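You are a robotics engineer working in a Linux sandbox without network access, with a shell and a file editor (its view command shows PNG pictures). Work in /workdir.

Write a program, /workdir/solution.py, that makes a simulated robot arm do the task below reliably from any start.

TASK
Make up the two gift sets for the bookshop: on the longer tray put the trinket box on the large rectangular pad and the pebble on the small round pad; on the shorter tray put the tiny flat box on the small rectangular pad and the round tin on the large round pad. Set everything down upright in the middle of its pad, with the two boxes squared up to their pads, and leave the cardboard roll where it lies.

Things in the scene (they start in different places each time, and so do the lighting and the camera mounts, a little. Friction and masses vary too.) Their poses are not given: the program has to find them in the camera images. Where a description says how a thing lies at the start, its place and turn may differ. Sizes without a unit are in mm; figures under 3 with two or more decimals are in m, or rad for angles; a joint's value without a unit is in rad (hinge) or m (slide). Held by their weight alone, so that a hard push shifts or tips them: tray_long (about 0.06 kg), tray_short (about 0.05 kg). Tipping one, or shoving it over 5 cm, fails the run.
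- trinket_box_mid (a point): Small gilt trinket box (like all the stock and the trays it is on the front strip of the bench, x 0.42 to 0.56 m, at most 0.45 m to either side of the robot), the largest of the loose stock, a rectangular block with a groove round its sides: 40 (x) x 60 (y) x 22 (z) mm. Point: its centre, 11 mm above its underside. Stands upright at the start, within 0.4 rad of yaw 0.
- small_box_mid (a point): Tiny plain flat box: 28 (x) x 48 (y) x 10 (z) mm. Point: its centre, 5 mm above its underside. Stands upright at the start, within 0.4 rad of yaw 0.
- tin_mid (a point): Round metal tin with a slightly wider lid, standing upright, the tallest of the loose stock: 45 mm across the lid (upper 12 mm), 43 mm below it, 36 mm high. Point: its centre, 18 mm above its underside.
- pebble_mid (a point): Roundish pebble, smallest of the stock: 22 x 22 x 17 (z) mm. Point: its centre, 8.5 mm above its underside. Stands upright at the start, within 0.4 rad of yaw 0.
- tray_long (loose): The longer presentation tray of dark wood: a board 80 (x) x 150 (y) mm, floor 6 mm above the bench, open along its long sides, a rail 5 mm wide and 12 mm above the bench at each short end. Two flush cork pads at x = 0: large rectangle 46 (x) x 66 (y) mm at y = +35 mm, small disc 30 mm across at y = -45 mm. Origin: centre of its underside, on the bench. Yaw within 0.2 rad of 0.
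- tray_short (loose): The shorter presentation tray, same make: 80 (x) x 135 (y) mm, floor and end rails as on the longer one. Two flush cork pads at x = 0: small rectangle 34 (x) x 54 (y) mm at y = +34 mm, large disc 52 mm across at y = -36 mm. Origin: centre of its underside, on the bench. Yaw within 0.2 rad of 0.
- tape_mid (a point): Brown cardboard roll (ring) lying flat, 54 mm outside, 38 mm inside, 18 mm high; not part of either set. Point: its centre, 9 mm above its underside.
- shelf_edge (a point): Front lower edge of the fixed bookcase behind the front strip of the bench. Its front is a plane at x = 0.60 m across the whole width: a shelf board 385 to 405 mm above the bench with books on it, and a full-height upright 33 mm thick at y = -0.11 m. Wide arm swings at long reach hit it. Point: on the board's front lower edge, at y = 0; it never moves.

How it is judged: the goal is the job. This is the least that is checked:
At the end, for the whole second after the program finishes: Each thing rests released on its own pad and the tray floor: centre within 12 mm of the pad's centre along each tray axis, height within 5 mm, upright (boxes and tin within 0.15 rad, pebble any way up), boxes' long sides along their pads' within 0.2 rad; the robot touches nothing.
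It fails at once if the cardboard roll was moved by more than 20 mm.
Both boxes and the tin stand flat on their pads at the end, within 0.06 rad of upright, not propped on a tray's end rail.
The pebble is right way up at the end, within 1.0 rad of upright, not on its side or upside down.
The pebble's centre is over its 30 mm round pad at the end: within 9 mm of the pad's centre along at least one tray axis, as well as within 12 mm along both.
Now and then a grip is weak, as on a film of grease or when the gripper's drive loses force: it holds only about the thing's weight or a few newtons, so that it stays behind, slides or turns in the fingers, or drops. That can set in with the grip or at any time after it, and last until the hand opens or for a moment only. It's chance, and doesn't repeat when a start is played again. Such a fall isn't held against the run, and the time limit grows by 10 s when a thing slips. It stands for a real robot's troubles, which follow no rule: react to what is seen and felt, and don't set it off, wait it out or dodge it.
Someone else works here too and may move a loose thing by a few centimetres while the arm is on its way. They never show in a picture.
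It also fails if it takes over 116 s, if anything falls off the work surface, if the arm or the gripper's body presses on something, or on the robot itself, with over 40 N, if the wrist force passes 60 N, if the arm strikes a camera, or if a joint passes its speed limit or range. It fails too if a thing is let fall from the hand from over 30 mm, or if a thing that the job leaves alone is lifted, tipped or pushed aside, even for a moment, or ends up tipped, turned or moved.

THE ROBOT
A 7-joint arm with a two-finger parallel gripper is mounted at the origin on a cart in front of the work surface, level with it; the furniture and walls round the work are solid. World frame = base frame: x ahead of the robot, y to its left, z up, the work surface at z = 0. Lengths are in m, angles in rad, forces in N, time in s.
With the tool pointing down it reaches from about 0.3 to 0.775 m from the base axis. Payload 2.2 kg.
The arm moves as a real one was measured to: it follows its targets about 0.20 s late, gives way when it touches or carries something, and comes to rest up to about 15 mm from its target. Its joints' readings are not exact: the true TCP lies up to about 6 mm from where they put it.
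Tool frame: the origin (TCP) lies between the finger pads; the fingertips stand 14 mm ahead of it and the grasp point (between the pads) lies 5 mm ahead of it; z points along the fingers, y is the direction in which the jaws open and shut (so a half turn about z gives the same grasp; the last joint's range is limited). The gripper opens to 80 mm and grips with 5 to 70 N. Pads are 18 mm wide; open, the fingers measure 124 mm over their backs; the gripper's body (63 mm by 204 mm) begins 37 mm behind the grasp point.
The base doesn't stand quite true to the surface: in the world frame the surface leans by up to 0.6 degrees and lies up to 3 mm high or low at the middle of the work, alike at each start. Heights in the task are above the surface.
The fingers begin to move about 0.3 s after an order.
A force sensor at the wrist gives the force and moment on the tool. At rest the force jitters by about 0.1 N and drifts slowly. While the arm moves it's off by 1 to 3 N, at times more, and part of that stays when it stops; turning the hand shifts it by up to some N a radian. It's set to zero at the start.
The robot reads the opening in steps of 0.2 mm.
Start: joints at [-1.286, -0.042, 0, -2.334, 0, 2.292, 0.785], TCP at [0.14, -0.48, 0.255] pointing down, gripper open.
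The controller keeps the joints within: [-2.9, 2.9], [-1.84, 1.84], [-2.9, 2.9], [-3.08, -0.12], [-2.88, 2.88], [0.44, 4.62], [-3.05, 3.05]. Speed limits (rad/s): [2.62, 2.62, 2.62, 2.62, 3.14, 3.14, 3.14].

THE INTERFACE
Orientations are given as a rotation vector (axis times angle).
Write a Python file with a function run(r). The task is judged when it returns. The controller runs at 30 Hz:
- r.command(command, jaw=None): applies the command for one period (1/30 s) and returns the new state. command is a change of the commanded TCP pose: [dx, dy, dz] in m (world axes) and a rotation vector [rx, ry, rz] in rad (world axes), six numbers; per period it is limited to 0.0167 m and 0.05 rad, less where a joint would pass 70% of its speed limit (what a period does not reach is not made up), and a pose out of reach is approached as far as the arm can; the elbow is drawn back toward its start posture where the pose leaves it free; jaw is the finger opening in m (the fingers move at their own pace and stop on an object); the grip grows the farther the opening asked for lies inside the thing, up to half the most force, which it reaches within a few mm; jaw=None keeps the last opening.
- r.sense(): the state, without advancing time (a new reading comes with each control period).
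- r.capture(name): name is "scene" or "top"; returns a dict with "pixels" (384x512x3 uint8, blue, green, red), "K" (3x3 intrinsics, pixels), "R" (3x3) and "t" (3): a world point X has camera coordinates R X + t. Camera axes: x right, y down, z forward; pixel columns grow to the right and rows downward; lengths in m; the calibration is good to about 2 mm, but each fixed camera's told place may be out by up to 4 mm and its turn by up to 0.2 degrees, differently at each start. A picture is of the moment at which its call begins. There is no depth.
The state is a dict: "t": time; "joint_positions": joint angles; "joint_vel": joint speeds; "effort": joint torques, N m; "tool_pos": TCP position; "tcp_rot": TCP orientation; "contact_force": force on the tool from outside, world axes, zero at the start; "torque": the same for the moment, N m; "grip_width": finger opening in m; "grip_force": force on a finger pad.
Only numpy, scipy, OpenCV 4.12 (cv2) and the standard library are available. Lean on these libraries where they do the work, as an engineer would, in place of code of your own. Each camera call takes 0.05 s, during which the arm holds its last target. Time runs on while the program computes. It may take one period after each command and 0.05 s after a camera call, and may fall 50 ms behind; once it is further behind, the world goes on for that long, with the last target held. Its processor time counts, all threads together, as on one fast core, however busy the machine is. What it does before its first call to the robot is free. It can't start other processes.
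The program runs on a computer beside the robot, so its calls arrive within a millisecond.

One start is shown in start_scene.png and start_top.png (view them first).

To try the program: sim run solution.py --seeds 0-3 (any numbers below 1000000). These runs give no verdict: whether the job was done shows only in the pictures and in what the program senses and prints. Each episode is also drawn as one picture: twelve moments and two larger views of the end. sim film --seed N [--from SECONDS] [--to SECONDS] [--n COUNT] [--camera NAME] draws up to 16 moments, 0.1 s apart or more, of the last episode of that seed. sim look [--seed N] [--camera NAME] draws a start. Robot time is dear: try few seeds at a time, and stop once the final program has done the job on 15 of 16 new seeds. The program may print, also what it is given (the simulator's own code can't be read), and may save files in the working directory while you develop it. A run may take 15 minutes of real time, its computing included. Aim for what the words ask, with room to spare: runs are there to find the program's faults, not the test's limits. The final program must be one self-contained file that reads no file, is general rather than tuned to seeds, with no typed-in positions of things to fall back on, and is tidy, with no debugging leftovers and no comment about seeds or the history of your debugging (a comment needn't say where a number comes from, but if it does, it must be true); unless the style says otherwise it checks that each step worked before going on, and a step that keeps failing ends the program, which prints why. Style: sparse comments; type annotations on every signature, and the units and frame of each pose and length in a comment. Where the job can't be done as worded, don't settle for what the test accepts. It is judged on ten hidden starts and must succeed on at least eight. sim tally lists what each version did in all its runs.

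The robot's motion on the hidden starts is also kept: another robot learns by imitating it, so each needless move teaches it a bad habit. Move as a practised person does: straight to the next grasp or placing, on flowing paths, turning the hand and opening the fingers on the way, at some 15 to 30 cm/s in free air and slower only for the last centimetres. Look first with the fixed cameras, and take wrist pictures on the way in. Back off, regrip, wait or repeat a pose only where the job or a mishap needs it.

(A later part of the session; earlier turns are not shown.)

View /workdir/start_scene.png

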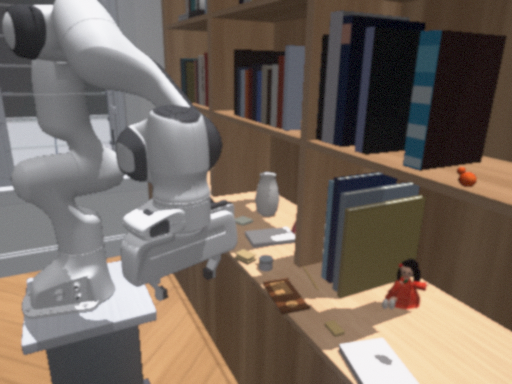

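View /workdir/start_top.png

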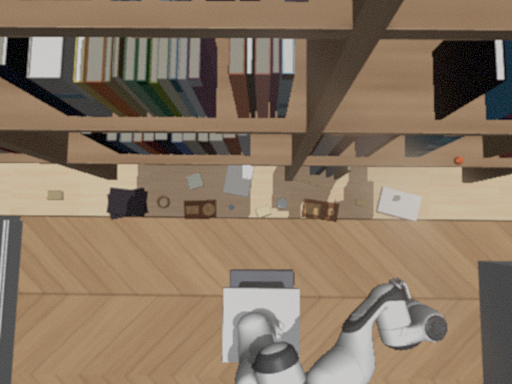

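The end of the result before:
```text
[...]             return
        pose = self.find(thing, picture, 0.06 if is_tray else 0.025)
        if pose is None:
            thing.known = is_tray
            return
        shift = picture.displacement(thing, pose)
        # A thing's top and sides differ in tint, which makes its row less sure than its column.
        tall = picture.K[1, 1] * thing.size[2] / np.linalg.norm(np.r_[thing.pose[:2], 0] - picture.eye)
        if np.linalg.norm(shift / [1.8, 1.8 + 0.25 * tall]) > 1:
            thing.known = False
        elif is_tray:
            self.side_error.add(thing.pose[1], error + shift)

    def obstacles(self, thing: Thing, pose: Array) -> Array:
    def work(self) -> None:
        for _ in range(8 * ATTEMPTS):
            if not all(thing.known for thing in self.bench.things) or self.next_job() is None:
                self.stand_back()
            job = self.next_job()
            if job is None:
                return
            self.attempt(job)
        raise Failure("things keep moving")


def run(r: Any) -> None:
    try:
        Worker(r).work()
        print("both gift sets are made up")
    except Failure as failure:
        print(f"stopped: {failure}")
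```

```bash
cd /workdir && sim run solution.py --seeds 100-103
```

```text
seed 100: ran (34.89 s, 0.33 s of it while the program computed)
  peaks (forces smoothed over 0.04 s; joint_speed as a share of its limit): {'wrist_N': 4.23, 'joint_speed': 0.4}
  printed:
    both gift sets are made up
seed 101: ran (28.66 s, 0.19 s of it while the program computed)
  peaks (forces smoothed over 0.04 s; joint_speed as a share of its limit): {'wrist_N': 4.03, 'joint_speed': 0.37}
  printed:
    both gift sets are made up
seed 102: ran (34.27 s, 0.27 s of it while the program computed)
  peaks (forces smoothed over 0.04 s; joint_speed as a share of its limit): {'wrist_N': 3.89, 'joint_speed': 0.37}; upsets: ['trinket_box was moved 26 mm at 23.6 s']
  printed:
    both gift sets are made up
seed 103: ran (33.57 s, 0.34 s of it while the program computed)
  peaks (forces smoothed over 0.04 s; joint_speed as a share of its limit): {'wrist_N': 3.58, 'joint_speed': 0.34}; upsets: ['trinket_box was moved 18 mm at 8.0 s']
  printed:
    both gift sets are made up
seed 100 drawn, picture: /workdir/pics/film_46_100.png
seed 101 drawn, picture: /workdir/pics/film_46_101.png
seed 102 drawn, picture: /workdir/pics/film_46_102.png
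seed 103 drawn, picture: /workdir/pics/film_46_103.png
4 run
```

View /workdir/pics/film_46_100.png

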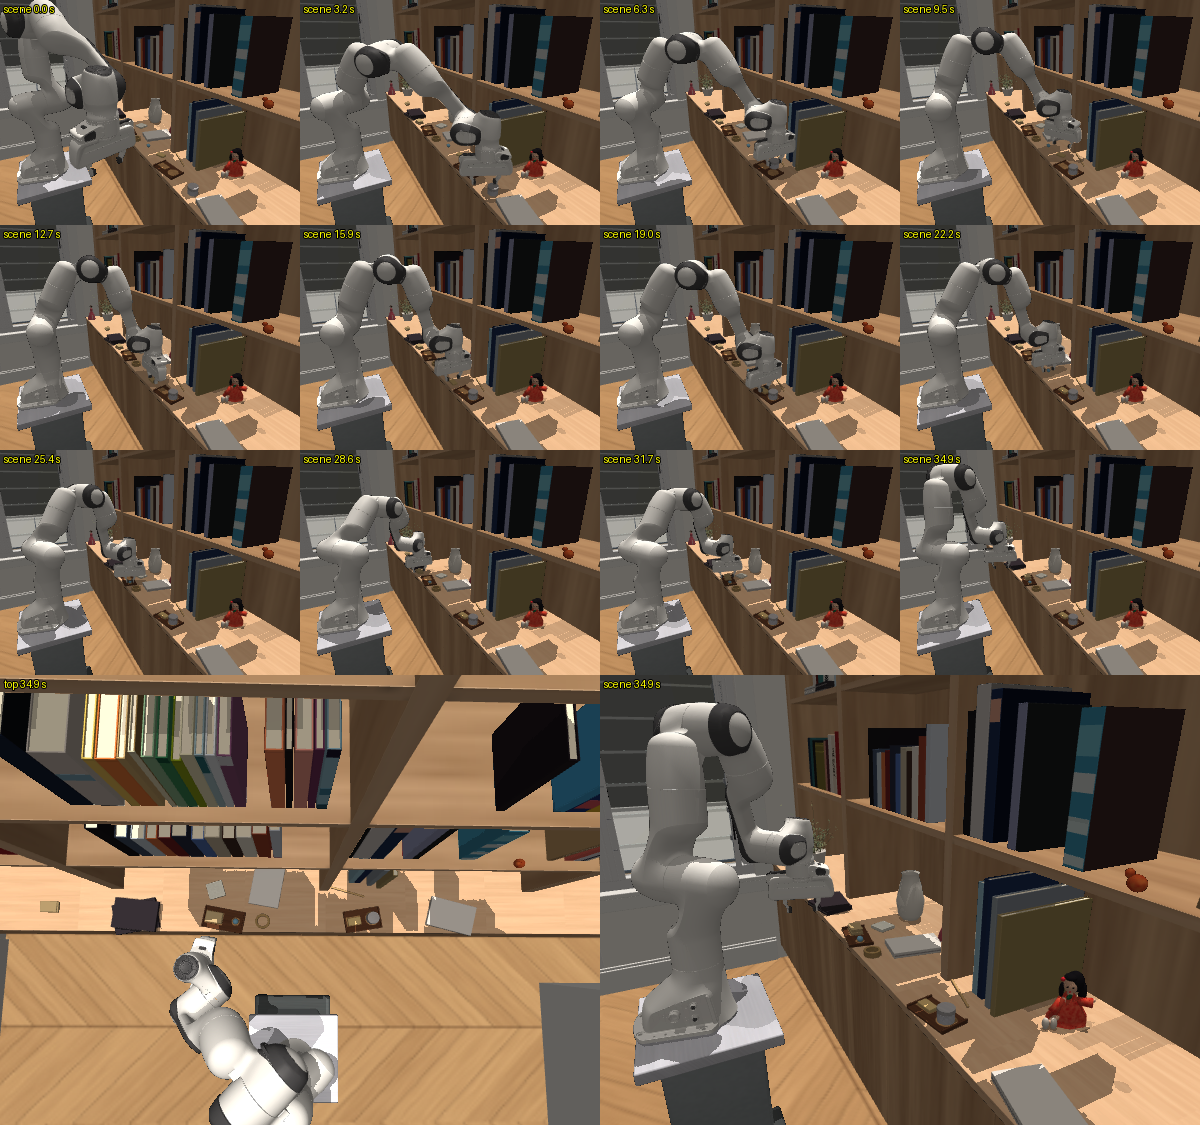

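```bash
cd /workdir && sim run solution.py --seeds 104-107; cat > dev/ends.py <<'E'
import sys,glob,cv2,numpy as np
rows=[]
for s in sys.argv[1:]:
    f=sorted(glob.glob(f'pics/film_*_{s}.png'))[-1]; im=cv2.imread(f)
    a=im[875:945,150:450]; a=cv2.resize(a,None,fx=4.5,fy=4.5,interpolation=cv2.INTER_CUBIC)
    b=im[890:1070,790:1010]; b=cv2.resize(b,(385,315),interpolation=cv2.INTER_CUBIC)
    r=np.hstack([a,b]); r=(255*(r/255.)**.8).astype(np.uint8); cv2.putText(r,s,(4,20),0,.7,(255,0,0),2); rows.append(r)
cv2.imwrite('/tmp/ends.png',np.vstack(rows))
E
python3 dev/ends.py 100 101 102 103
```

View /tmp/ends.png

```text
seed 104: ran (32.63 s, 0.38 s of it while the program computed)
  peaks (forces smoothed over 0.04 s; joint_speed as a share of its limit): {'wrist_N': 3.87, 'joint_speed': 0.36}
  printed:
    both gift sets are made up
seed 105: ran (41.54 s, 0.28 s of it while the program computed)
  peaks (forces smoothed over 0.04 s; joint_speed as a share of its limit): {'wrist_N': 4.99, 'joint_speed': 0.43}; upsets: ['trinket_box was moved 29 mm at 3.1 s']
  printed:
    both gift sets are made up
seed 106: ran (37.11 s, 0.31 s of it while the program computed)
  peaks (forces smoothed over 0.04 s; joint_speed as a share of its limit): {'wrist_N': 3.94, 'joint_speed': 0.36}
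  printed:
    both gift sets are made up
seed 107: ran (34.55 s, 0.32 s of it while the program computed)
  peaks (forces smoothed over 0.04 s; joint_speed as a share of its limit): {'wrist_N': 3.59, 'joint_speed': 0.39}
  printed:
    both gift sets are made up
seed 104 drawn, picture: /workdir/pics/film_50_104.png
seed 105 drawn, picture: /workdir/pics/film_50_105.png
seed 106 drawn, picture: /workdir/pics/film_50_106.png
seed 107 drawn, picture: /workdir/pics/film_50_107.png
4 run
```

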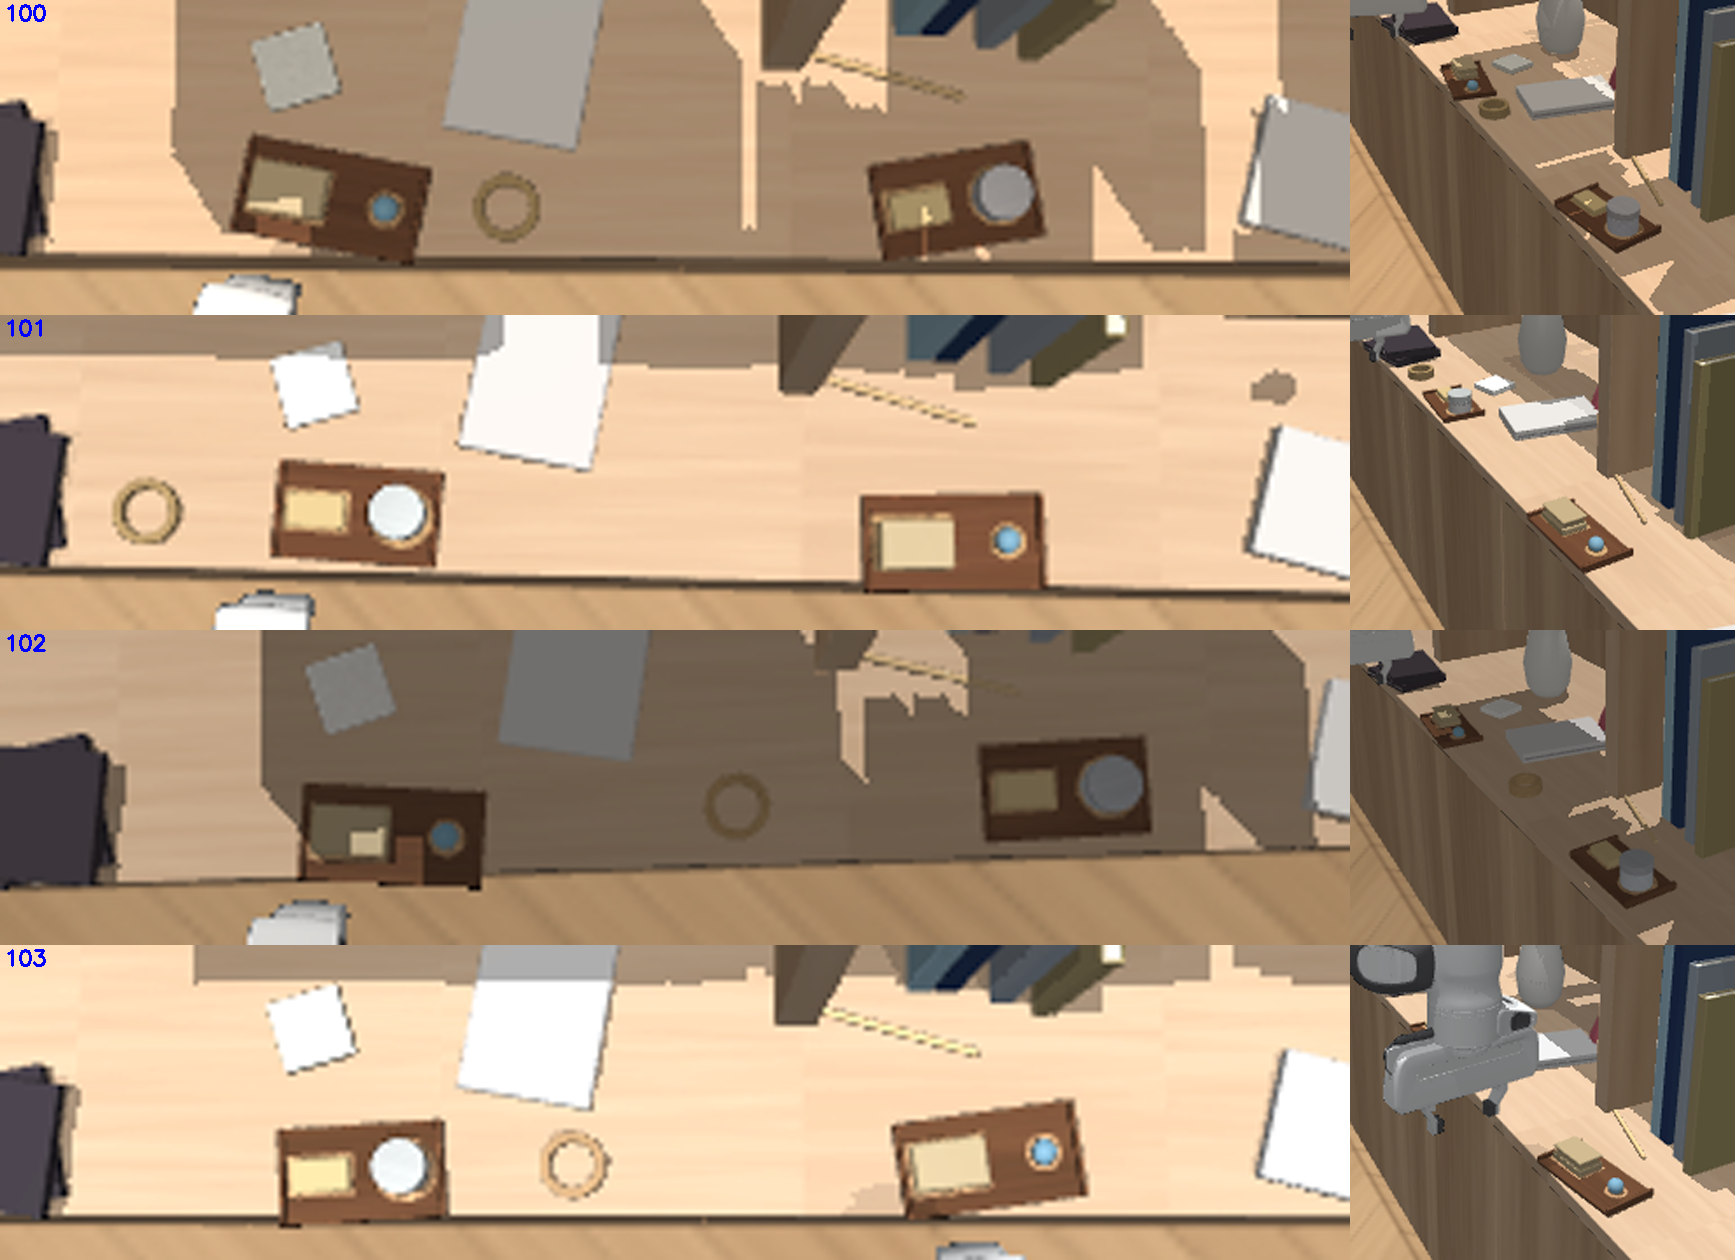

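```bash
cd /workdir && python3 dev/ends.py 104 105 106 107; sim run solution.py --seeds 108-111
```

View /tmp/ends.png

```text
seed 108: ran (31.61 s, 0.57 s of it while the program computed)
  peaks (forces smoothed over 0.04 s; joint_speed as a share of its limit): {'wrist_N': 3.86, 'joint_speed': 0.36}; upsets: ['trinket_box was moved 27 mm at 2.8 s']
  printed:
    both gift sets are made up
seed 109: ran (31.92 s, 0.3 s of it while the program computed)
  peaks (forces smoothed over 0.04 s; joint_speed as a share of its limit): {'wrist_N': 3.62, 'joint_speed': 0.28}
  printed:
    both gift sets are made up
seed 110: ran (32.84 s, 0.39 s of it while the program computed)
  peaks (forces smoothed over 0.04 s; joint_speed as a share of its limit): {'wrist_N': 3.28, 'joint_speed': 0.39}
  printed:
    both gift sets are made up
seed 111: ran (30.53 s, 0.25 s of it while the program computed)
  peaks (forces smoothed over 0.04 s; joint_speed as a share of its limit): {'wrist_N': 3.73, 'joint_speed': 0.4}
  printed:
    both gift sets are made up
seed 108 drawn, picture: /workdir/pics/film_54_108.png
seed 109 drawn, picture: /workdir/pics/film_54_109.png
seed 110 drawn, picture: /workdir/pics/film_54_110.png
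seed 111 drawn, picture: /workdir/pics/film_54_111.png
4 run
```

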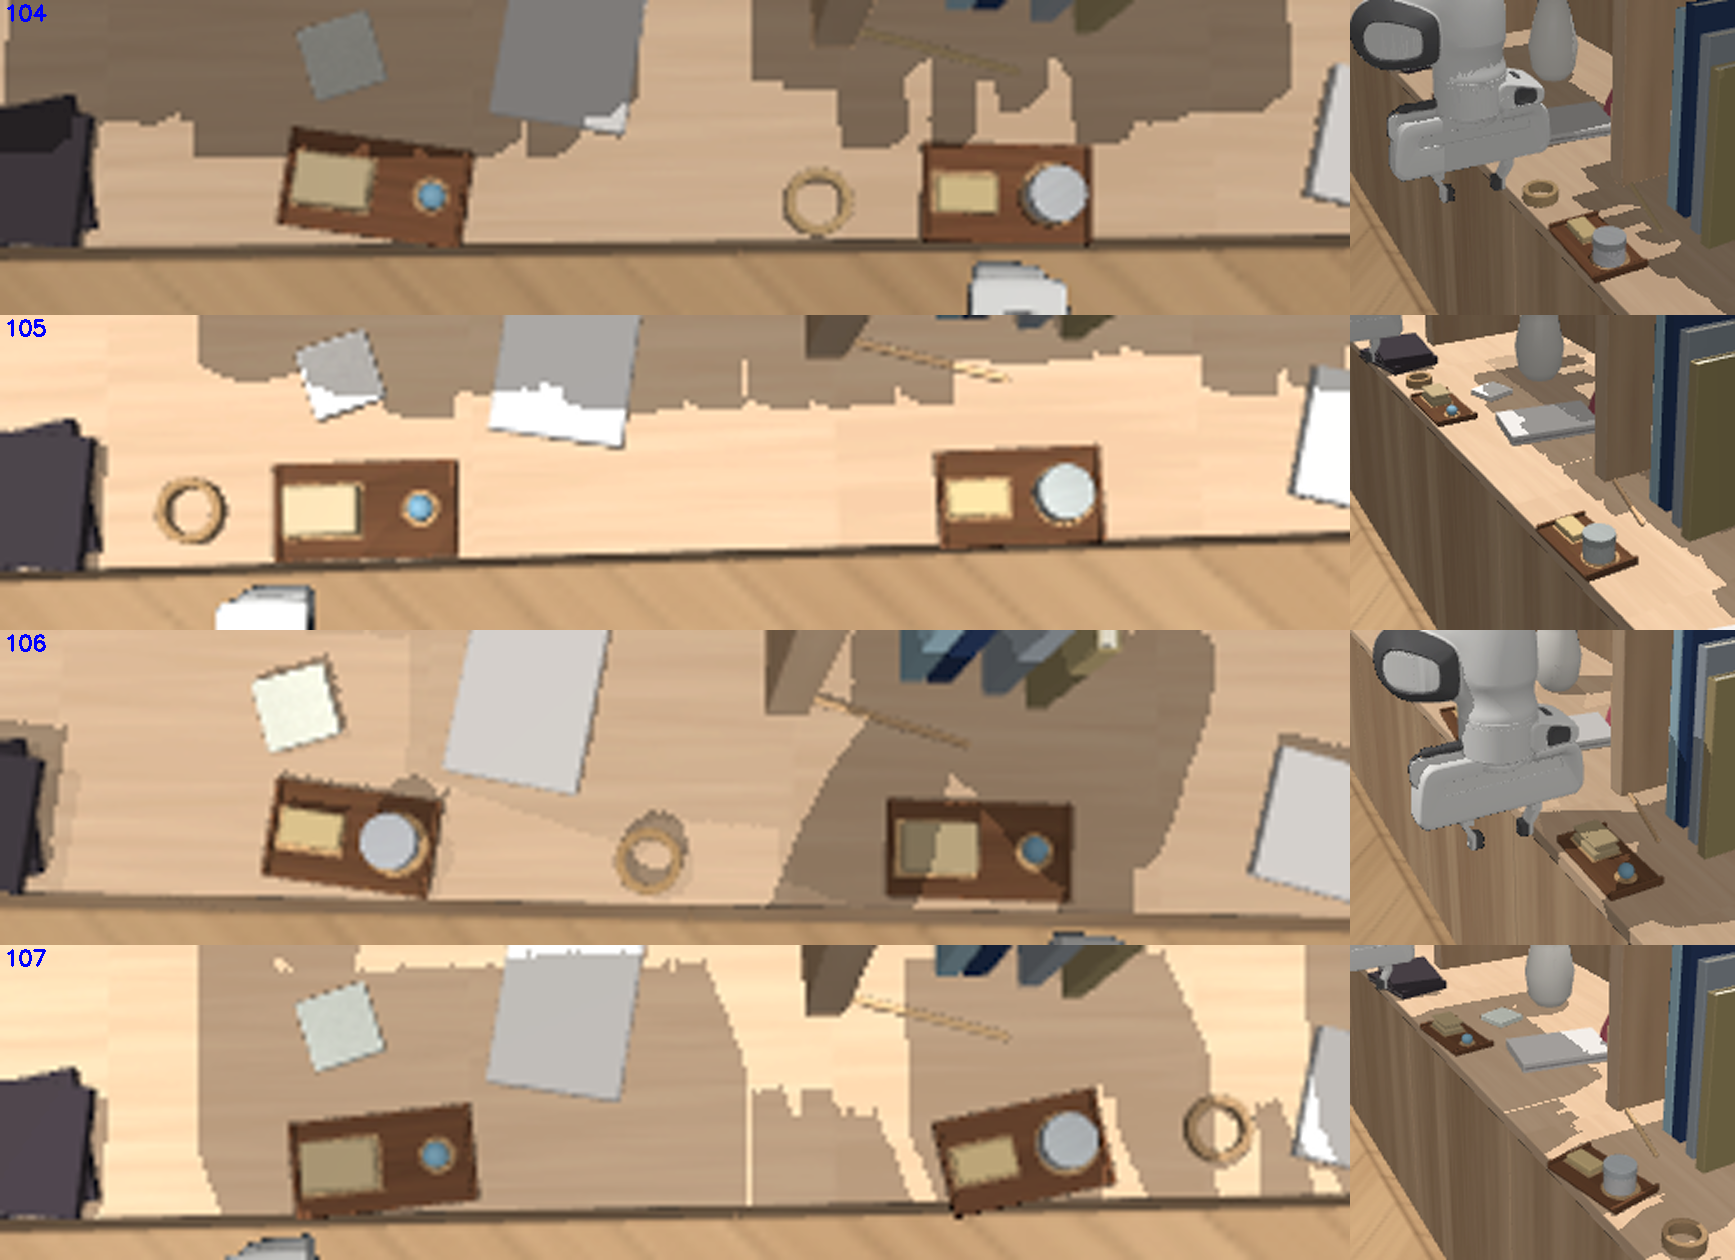

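```bash
cd /workdir && python3 dev/ends.py 108 109 110 111; cp /tmp/ends.png /tmp/ends_a.png; sim run solution.py --seeds 112-115; python3 dev/ends.py 112 113 114 115
```

View /tmp/ends_a.png

View /tmp/ends.png

```text
seed 112: ran (34.28 s, 0.27 s of it while the program computed)
  peaks (forces smoothed over 0.04 s; joint_speed as a share of its limit): {'wrist_N': 3.82, 'joint_speed': 0.34}
  printed:
    both gift sets are made up
seed 113: ran (19.45 s, 0.35 s of it while the program computed)
  peaks (forces smoothed over 0.04 s; joint_speed as a share of its limit): {'wrist_N': 19.26, 'joint_speed': 0.26}
  printed:
    the hand met something on the way to the trinket box
    stopped: cannot see the flat box
seed 114: ran (29.97 s, 0.16 s of it while the program computed)
  peaks (forces smoothed over 0.04 s; joint_speed as a share of its limit): {'wrist_N': 3.62, 'joint_speed': 0.32}
  printed:
    both gift sets are made up
seed 115: ran (31.98 s, 0.27 s of it while the program computed)
  peaks (forces smoothed over 0.04 s; joint_speed as a share of its limit): {'wrist_N': 3.98, 'joint_speed': 0.3}
  printed:
    both gift sets are made up
seed 112 drawn, picture: /workdir/pics/film_58_112.png
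seed 113 drawn, picture: /workdir/pics/film_58_113.png
seed 114 drawn, picture: /workdir/pics/film_58_114.png
seed 115 drawn, picture: /workdir/pics/film_58_115.png
4 run
```

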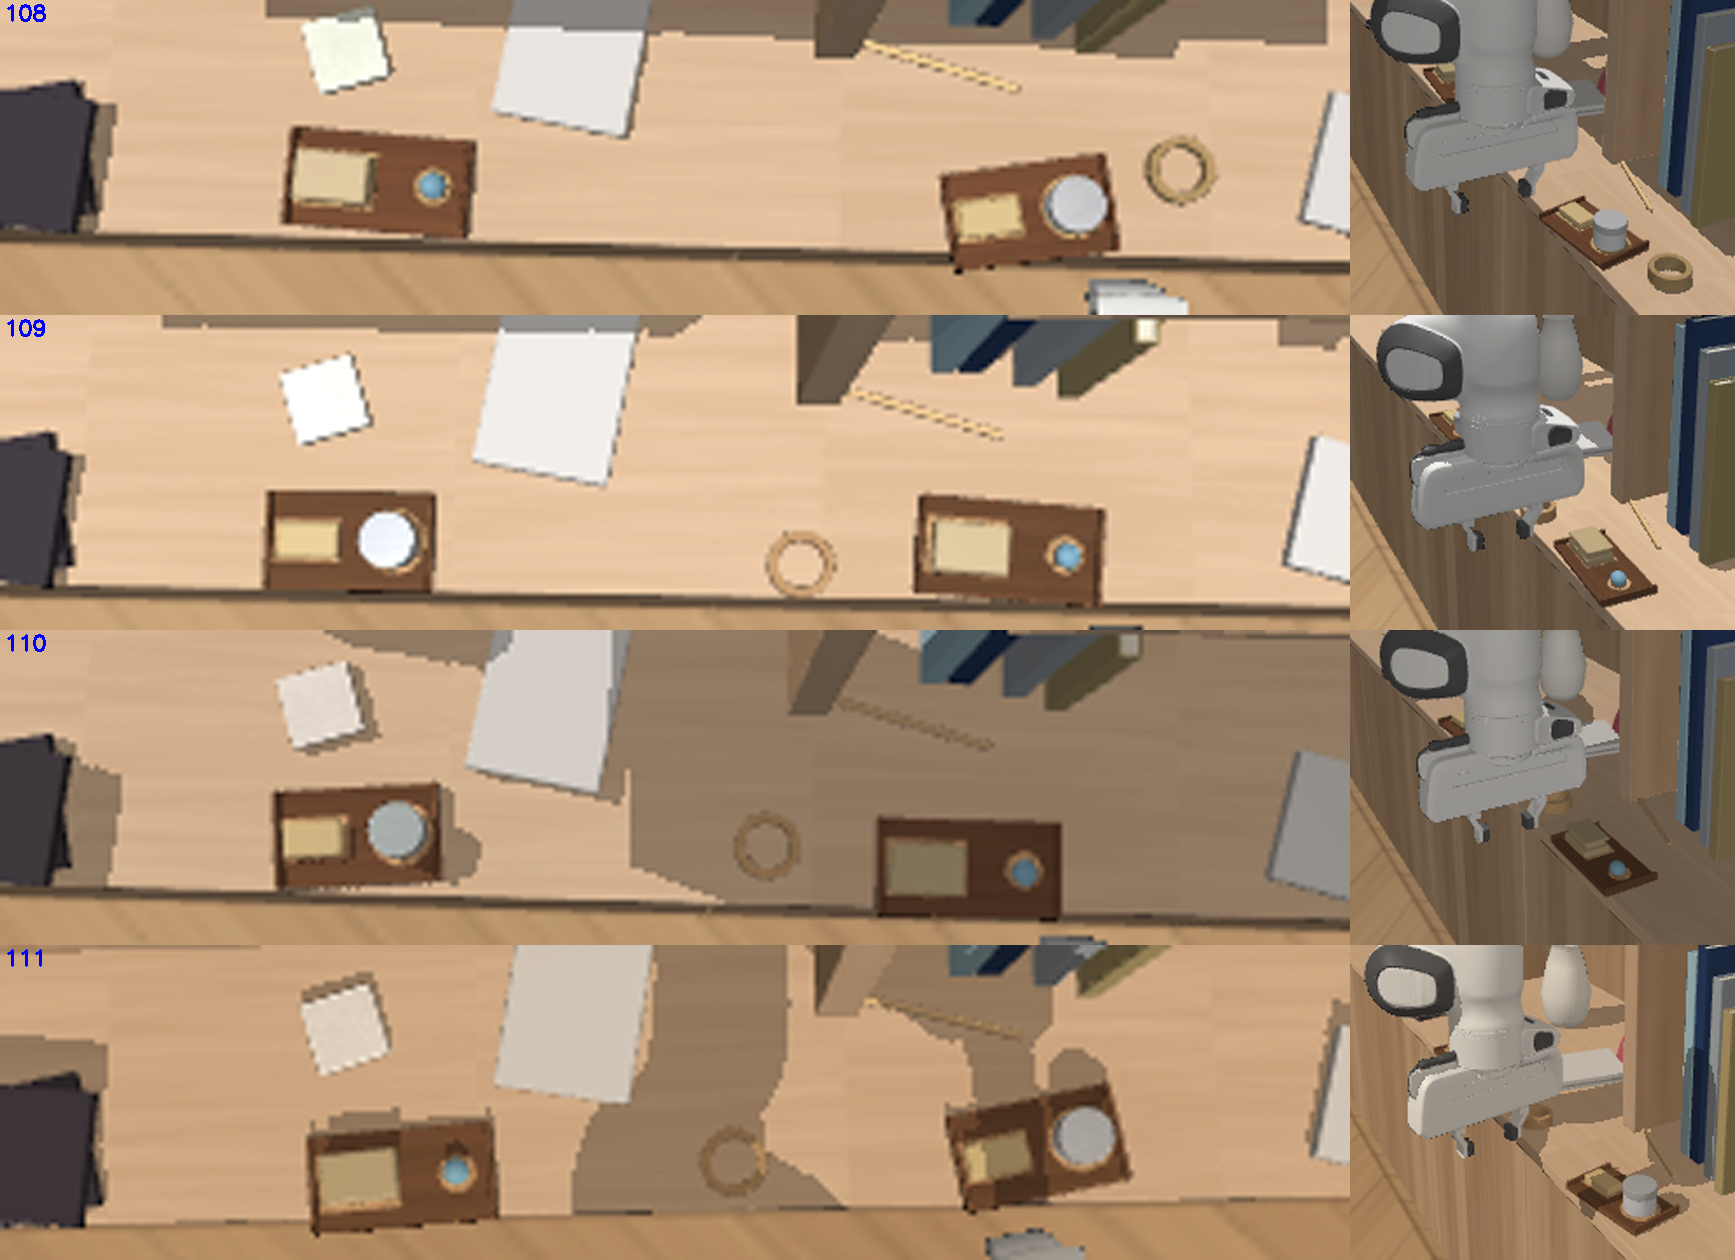

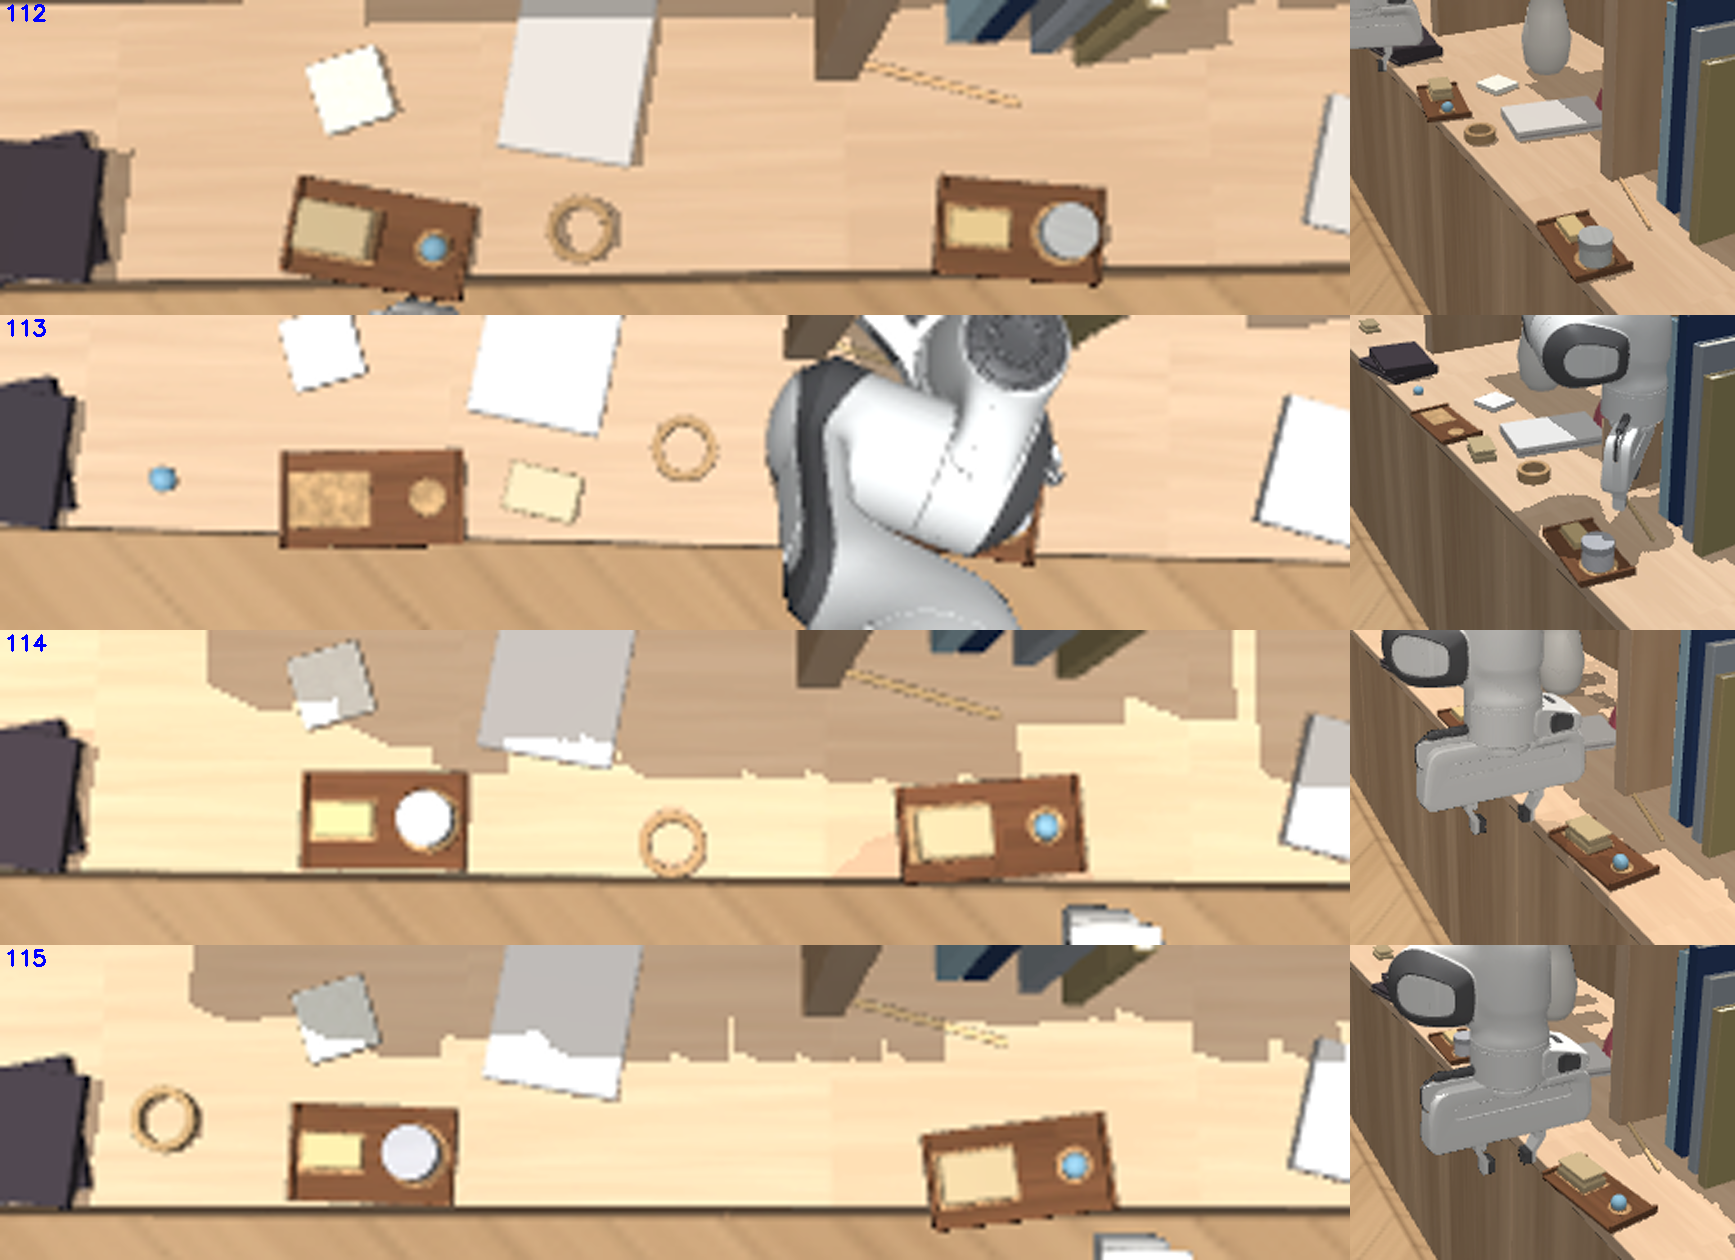

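```bash
cd /workdir && sim film --seed 113 --from 13 --to 19.4 --n 12 --camera top; sim look --seed 113 --camera top; cat dev/lk.py; ls looks | head -3
```

```text
picture: /workdir/pics/part_0_113.png
picture: /workdir/pics/look_84.png
import sys;sys.path.insert(0,'dev');sys.path.insert(0,'.')
from t2 import *
np.set_printoptions(precision=2,suppress=True,linewidth=220)
D=load();ref=D[2];c=ref['top'][0]
def feat(im):
    l=np.log(im.astype(np.float32)+8);return cv2.GaussianBlur(np.clip(l[...,0]-l[...,1],-.35,.1),(0,0),2)
F=feat(avg(ref['top']));mask=np.zeros(F.shape,np.uint8);mask[160:300,10:500]=1
rows=[];SC=[];E=[]
orig=S.Bench.find
def find(s,t,p,r):
    o=orig(s,t,p,r);cur.append(s.dbg);return o
S.Bench.find=find
for f in sorted(glob.glob('looks/*.png')):
    im=cv2.imread(f);G=feat(im)
    (dx,dy),_=cv2.phaseCorrelate(F[150:320],G[150:320],cv2.createHanningWindow((512,170),cv2.CV_32F))
    _,A=cv2.findTransformECC(F,G,np.float32([[1,0,dx],[0,1,dy]]),cv2.MOTION_EUCLIDEAN,(3,60,1e-5),mask,1)
    sh=dict(c,pixels=im,K=np.vstack([A,[0,0,1]])@c['K']);cur=[]
    pic=S.Picture([sh]);B=S.Bench.__new__(S.Bench);B.things,_=S.catalogue();B.trays=B.things[:2];B.held=None;B.edge=pic.bench_edge();pic.hide([B.off_bench()])
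    try:B.survey(pic)
    except S.Failure as e:print(f,e,np.array(cur))
    E.append(B.edge);SC.append(cur+[0]*(7-len(cur)))
    if min(cur)<.5:print(f,B.edge,np.array(cur))
    o=ortho(im,sh,res=0.002,x0=0.42,x1=0.6,y0=-0.49,y1=0.49)
    for t,col in zip(B.things,[(0,255,0),(255,255,0),(0,0,255),(0,0,255),(255,0,0),(0,255,0),(255,0,255)]):
      cv2.polylines(o,[cv2.convexHull((np.c_[.49-t.points(t.pose)[:,1],.6-t.points(t.pose)[:,0]]*8000).astype(np.int32))],True,col,1,cv2.LINE_AA,4)
    rows.append(o)
print(np.min(SC,0),np.percentile(E,[0,50,100])*1e3)
cv2.imwrite('/tmp/f.png',np.hstack([np.vstack(rows[i:i+20]) for i in range(0,80,20)]))
500.png
501.png
502.png
```

View /workdir/pics/part_0_113.png

View /workdir/pics/look_84.png

View /workdir/pics/film_58_113.png

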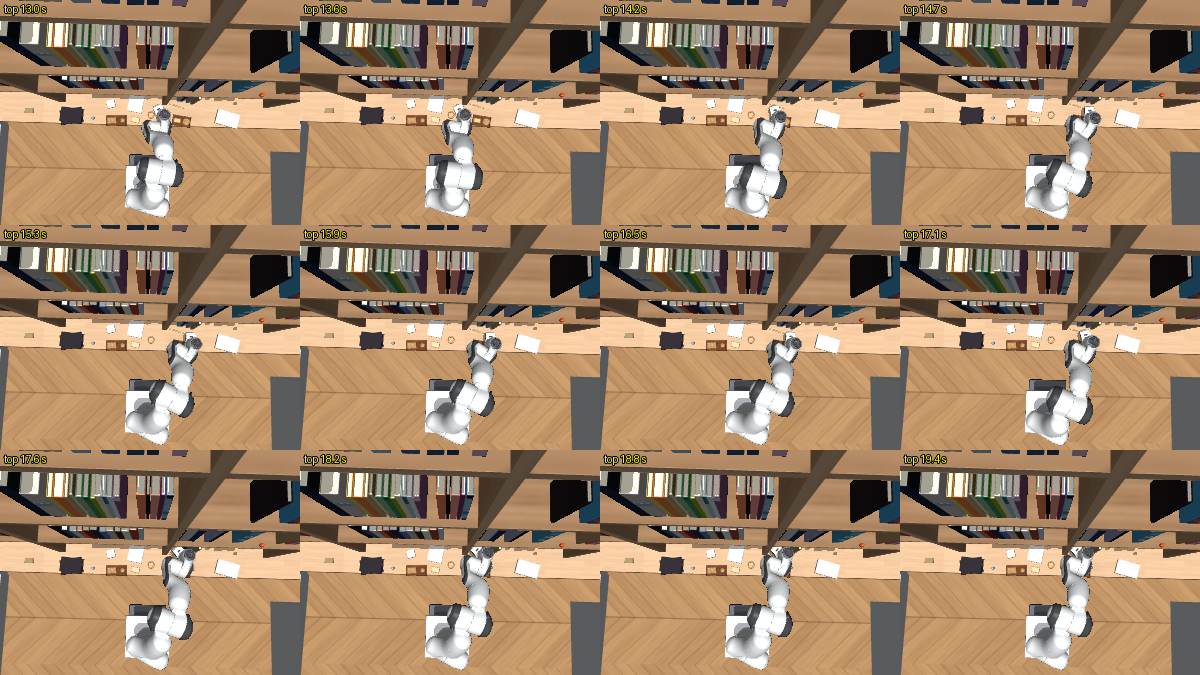

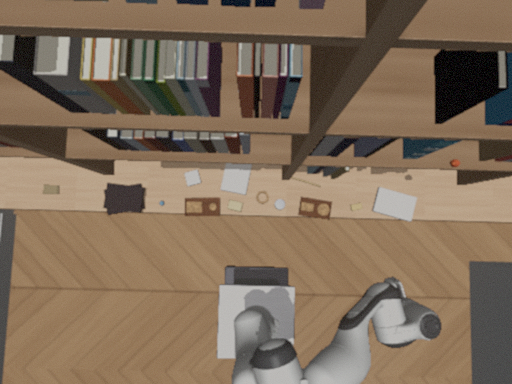

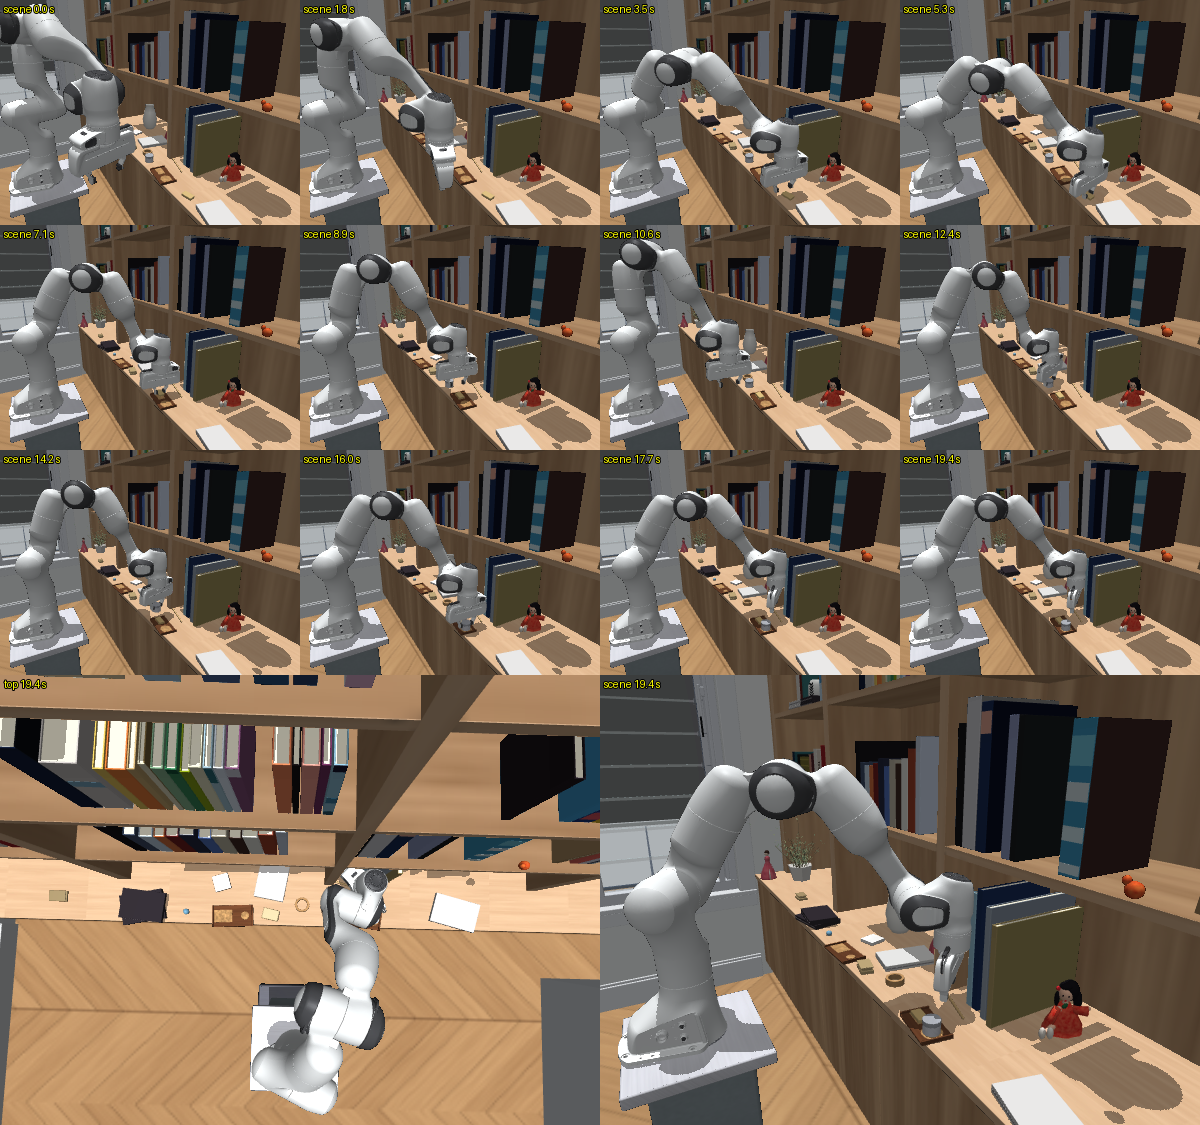

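```bash
cd /workdir && cat dev/t2.py | head -30; cat > dev/one.py <<'E'
import sys;sys.path.insert(0,'dev');sys.path.insert(0,'.')
from t2 import *
import solution_dbg as S
np.set_printoptions(precision=3,suppress=True,linewidth=220)
D=load();ref=D[2];c=ref['top'][0]
def feat(im):
    l=np.log(im.astype(np.float32)+8);return cv2.GaussianBlur(np.clip(l[...,0]-l[...,1],-.35,.1),(0,0),2)
F=feat(avg(ref['top']));mask=np.zeros(F.shape,np.uint8);mask[160:300,10:500]=1
for f in sys.argv[1:]:
    im=cv2.imread(f);G=feat(im)
    (dx,dy),_=cv2.phaseCorrelate(F[150:320],G[150:320],cv2.createHanningWindow((512,170),cv2.CV_32F))
    _,A=cv2.findTransformECC(F,G,np.float32([[1,0,dx],[0,1,dy]]),cv2.MOTION_EUCLIDEAN,(3,60,1e-5),mask,1)
    sh=dict(c,pixels=im,K=np.vstack([A,[0,0,1]])@c['K'])
    pic=S.Picture([sh]);B=S.Bench.__new__(S.Bench);B.things,_=S.catalogue();B.trays=B.things[:2];B.held=None;B.edge=pic.bench_edge();pic.hide([B.off_bench()])
    B.survey(pic);t=B.things[-1]
    back=pic.backdrop(B.others(t))
    yaws=np.arange(-8,8)*np.pi/16
    if len(sys.argv)==2:
        for x in B.things: print(x.name,x.pose)
        print('score',B.dbg)
        for cen in ([.49,.08],[.58,-.15]):
            p,s=pic.search(t,back,np.array(cen),(.04,.04),yaws);u=pic.project(np.r_[p[:2],.015]).round().astype(int)
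            print(p,s,'tint',pic.tint[u[1]-2:u[1]+3,u[0]-3:u[0]+4].mean((0,1)))
        cv2.imwrite('/tmp/t.png',cv2.resize(np.vstack([pic.tint[...,0],pic.tint[...,1]])*900+128,None,fx=4,fy=4).clip(0,255))
E
python3 dev/one.py pics/look_84.png
```

```text
import sys,time;sys.path.insert(0,'dev');sys.path.insert(0,'.')
from util import *; import solution as S
class R:
  def __init__(s,d): s.d=d;s.i=0
  def sense(s): return s.d['s']
  def capture(s,n): s.i+=1; return s.d[n][s.i%len(s.d[n])]
def replay(f):
  log,shots=pickle.load(open(f,'rb'))
  r=R({'s':shots[0][1],'top':[s[2] for s in shots[:3]],'scene':[s[2] for s in shots if s[0]=='scene']});w=S.Worker(r);b=w.bench
  def setup(shot):
    n,st,c,th,held=shot
    for t,(n_,p,ba,k) in zip(b.things,th): t.pose,t.base,t.known=p.copy(),ba,k
    b.held=next((t for t in b.things if t.name==held),None); r.d['s']=st; r.d[n]=[c]
  return log,shots,w,b,setup
longer tray [0.475 0.231 0.04 ]
shorter tray [ 0.483 -0.247 -0.134]
tin [ 0.495 -0.096  0.   ]
pebble [0.486 0.404 0.   ]
flat box [ 0.495 -0.422  0.231]
cardboard roll [ 0.523 -0.022  0.   ]
trinket box [ 0.483  0.092 -0.209]
score 0.8657732009887695
[ 0.482  0.092 -0.196] 0.866012454032898 tint [0.056 0.   ]
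[ 0.602 -0.18   0.196] 0.25828832387924194 tint [ 0.008 -0.02 ]
[ WARN:0@0.865] global loadsave.cpp:1063 imwrite_ Unsupported depth image for selected encoder is fallbacked to CV_8U.
```

```bash
cd /workdir && sim film --seed 113 --from 7.6 --to 11.6 --n 9 --camera top; sim tally | tail -3
```

```text
picture: /workdir/pics/part_1_113.png
version 8, dev/x.py: 6 runs, on seeds 12-17; peak wrist force 5 N, highest fall 0 mm, largest shift of a thing to be left alone 0 mm
version 9, dev/x.py: 8 runs, on seeds 18-25; peak wrist force 6 N, highest fall 1 mm, largest shift of a thing to be left alone 0 mm
version 10, solution.py as it stands: 16 runs, on seeds 100-115; peak wrist force 19 N, highest fall 0 mm, largest shift of a thing to be left alone 0 mm
```

View /workdir/pics/part_1_113.png

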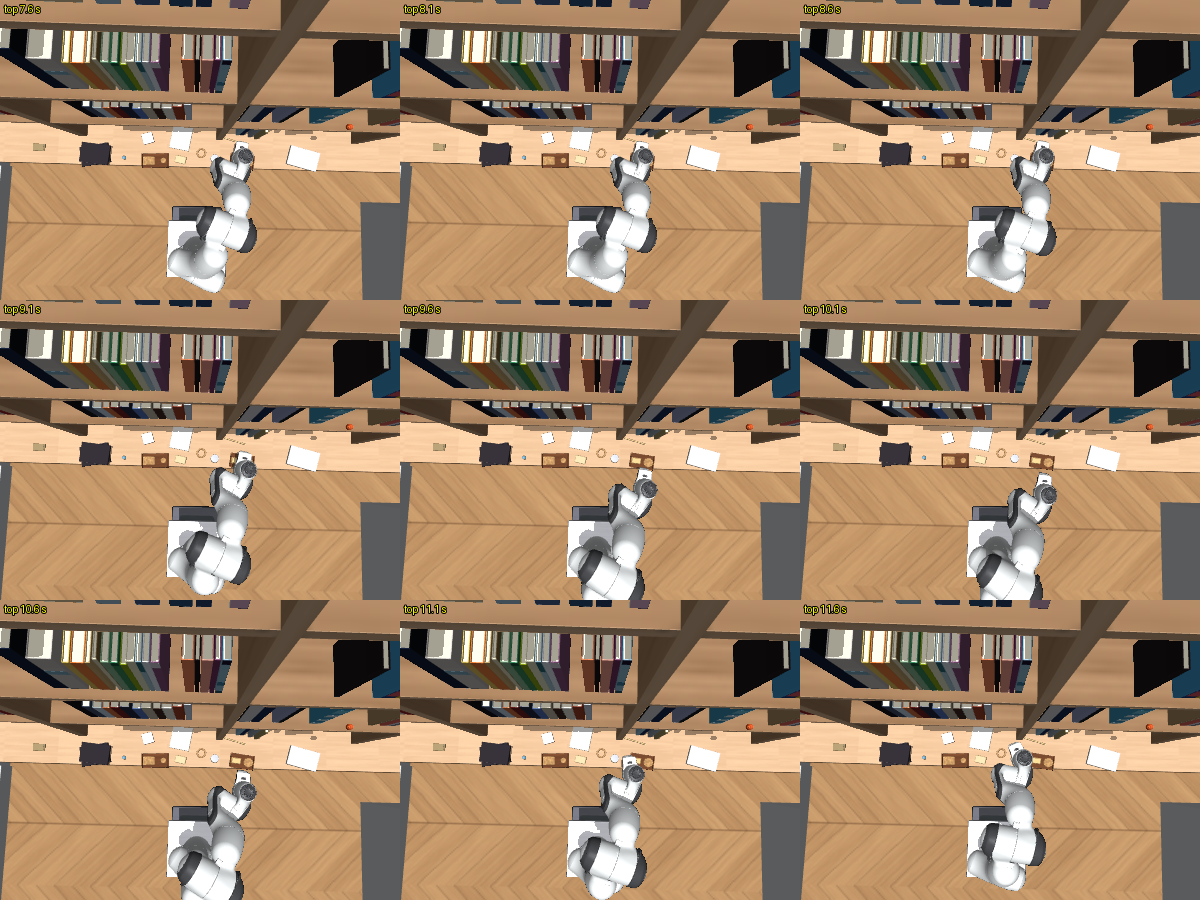

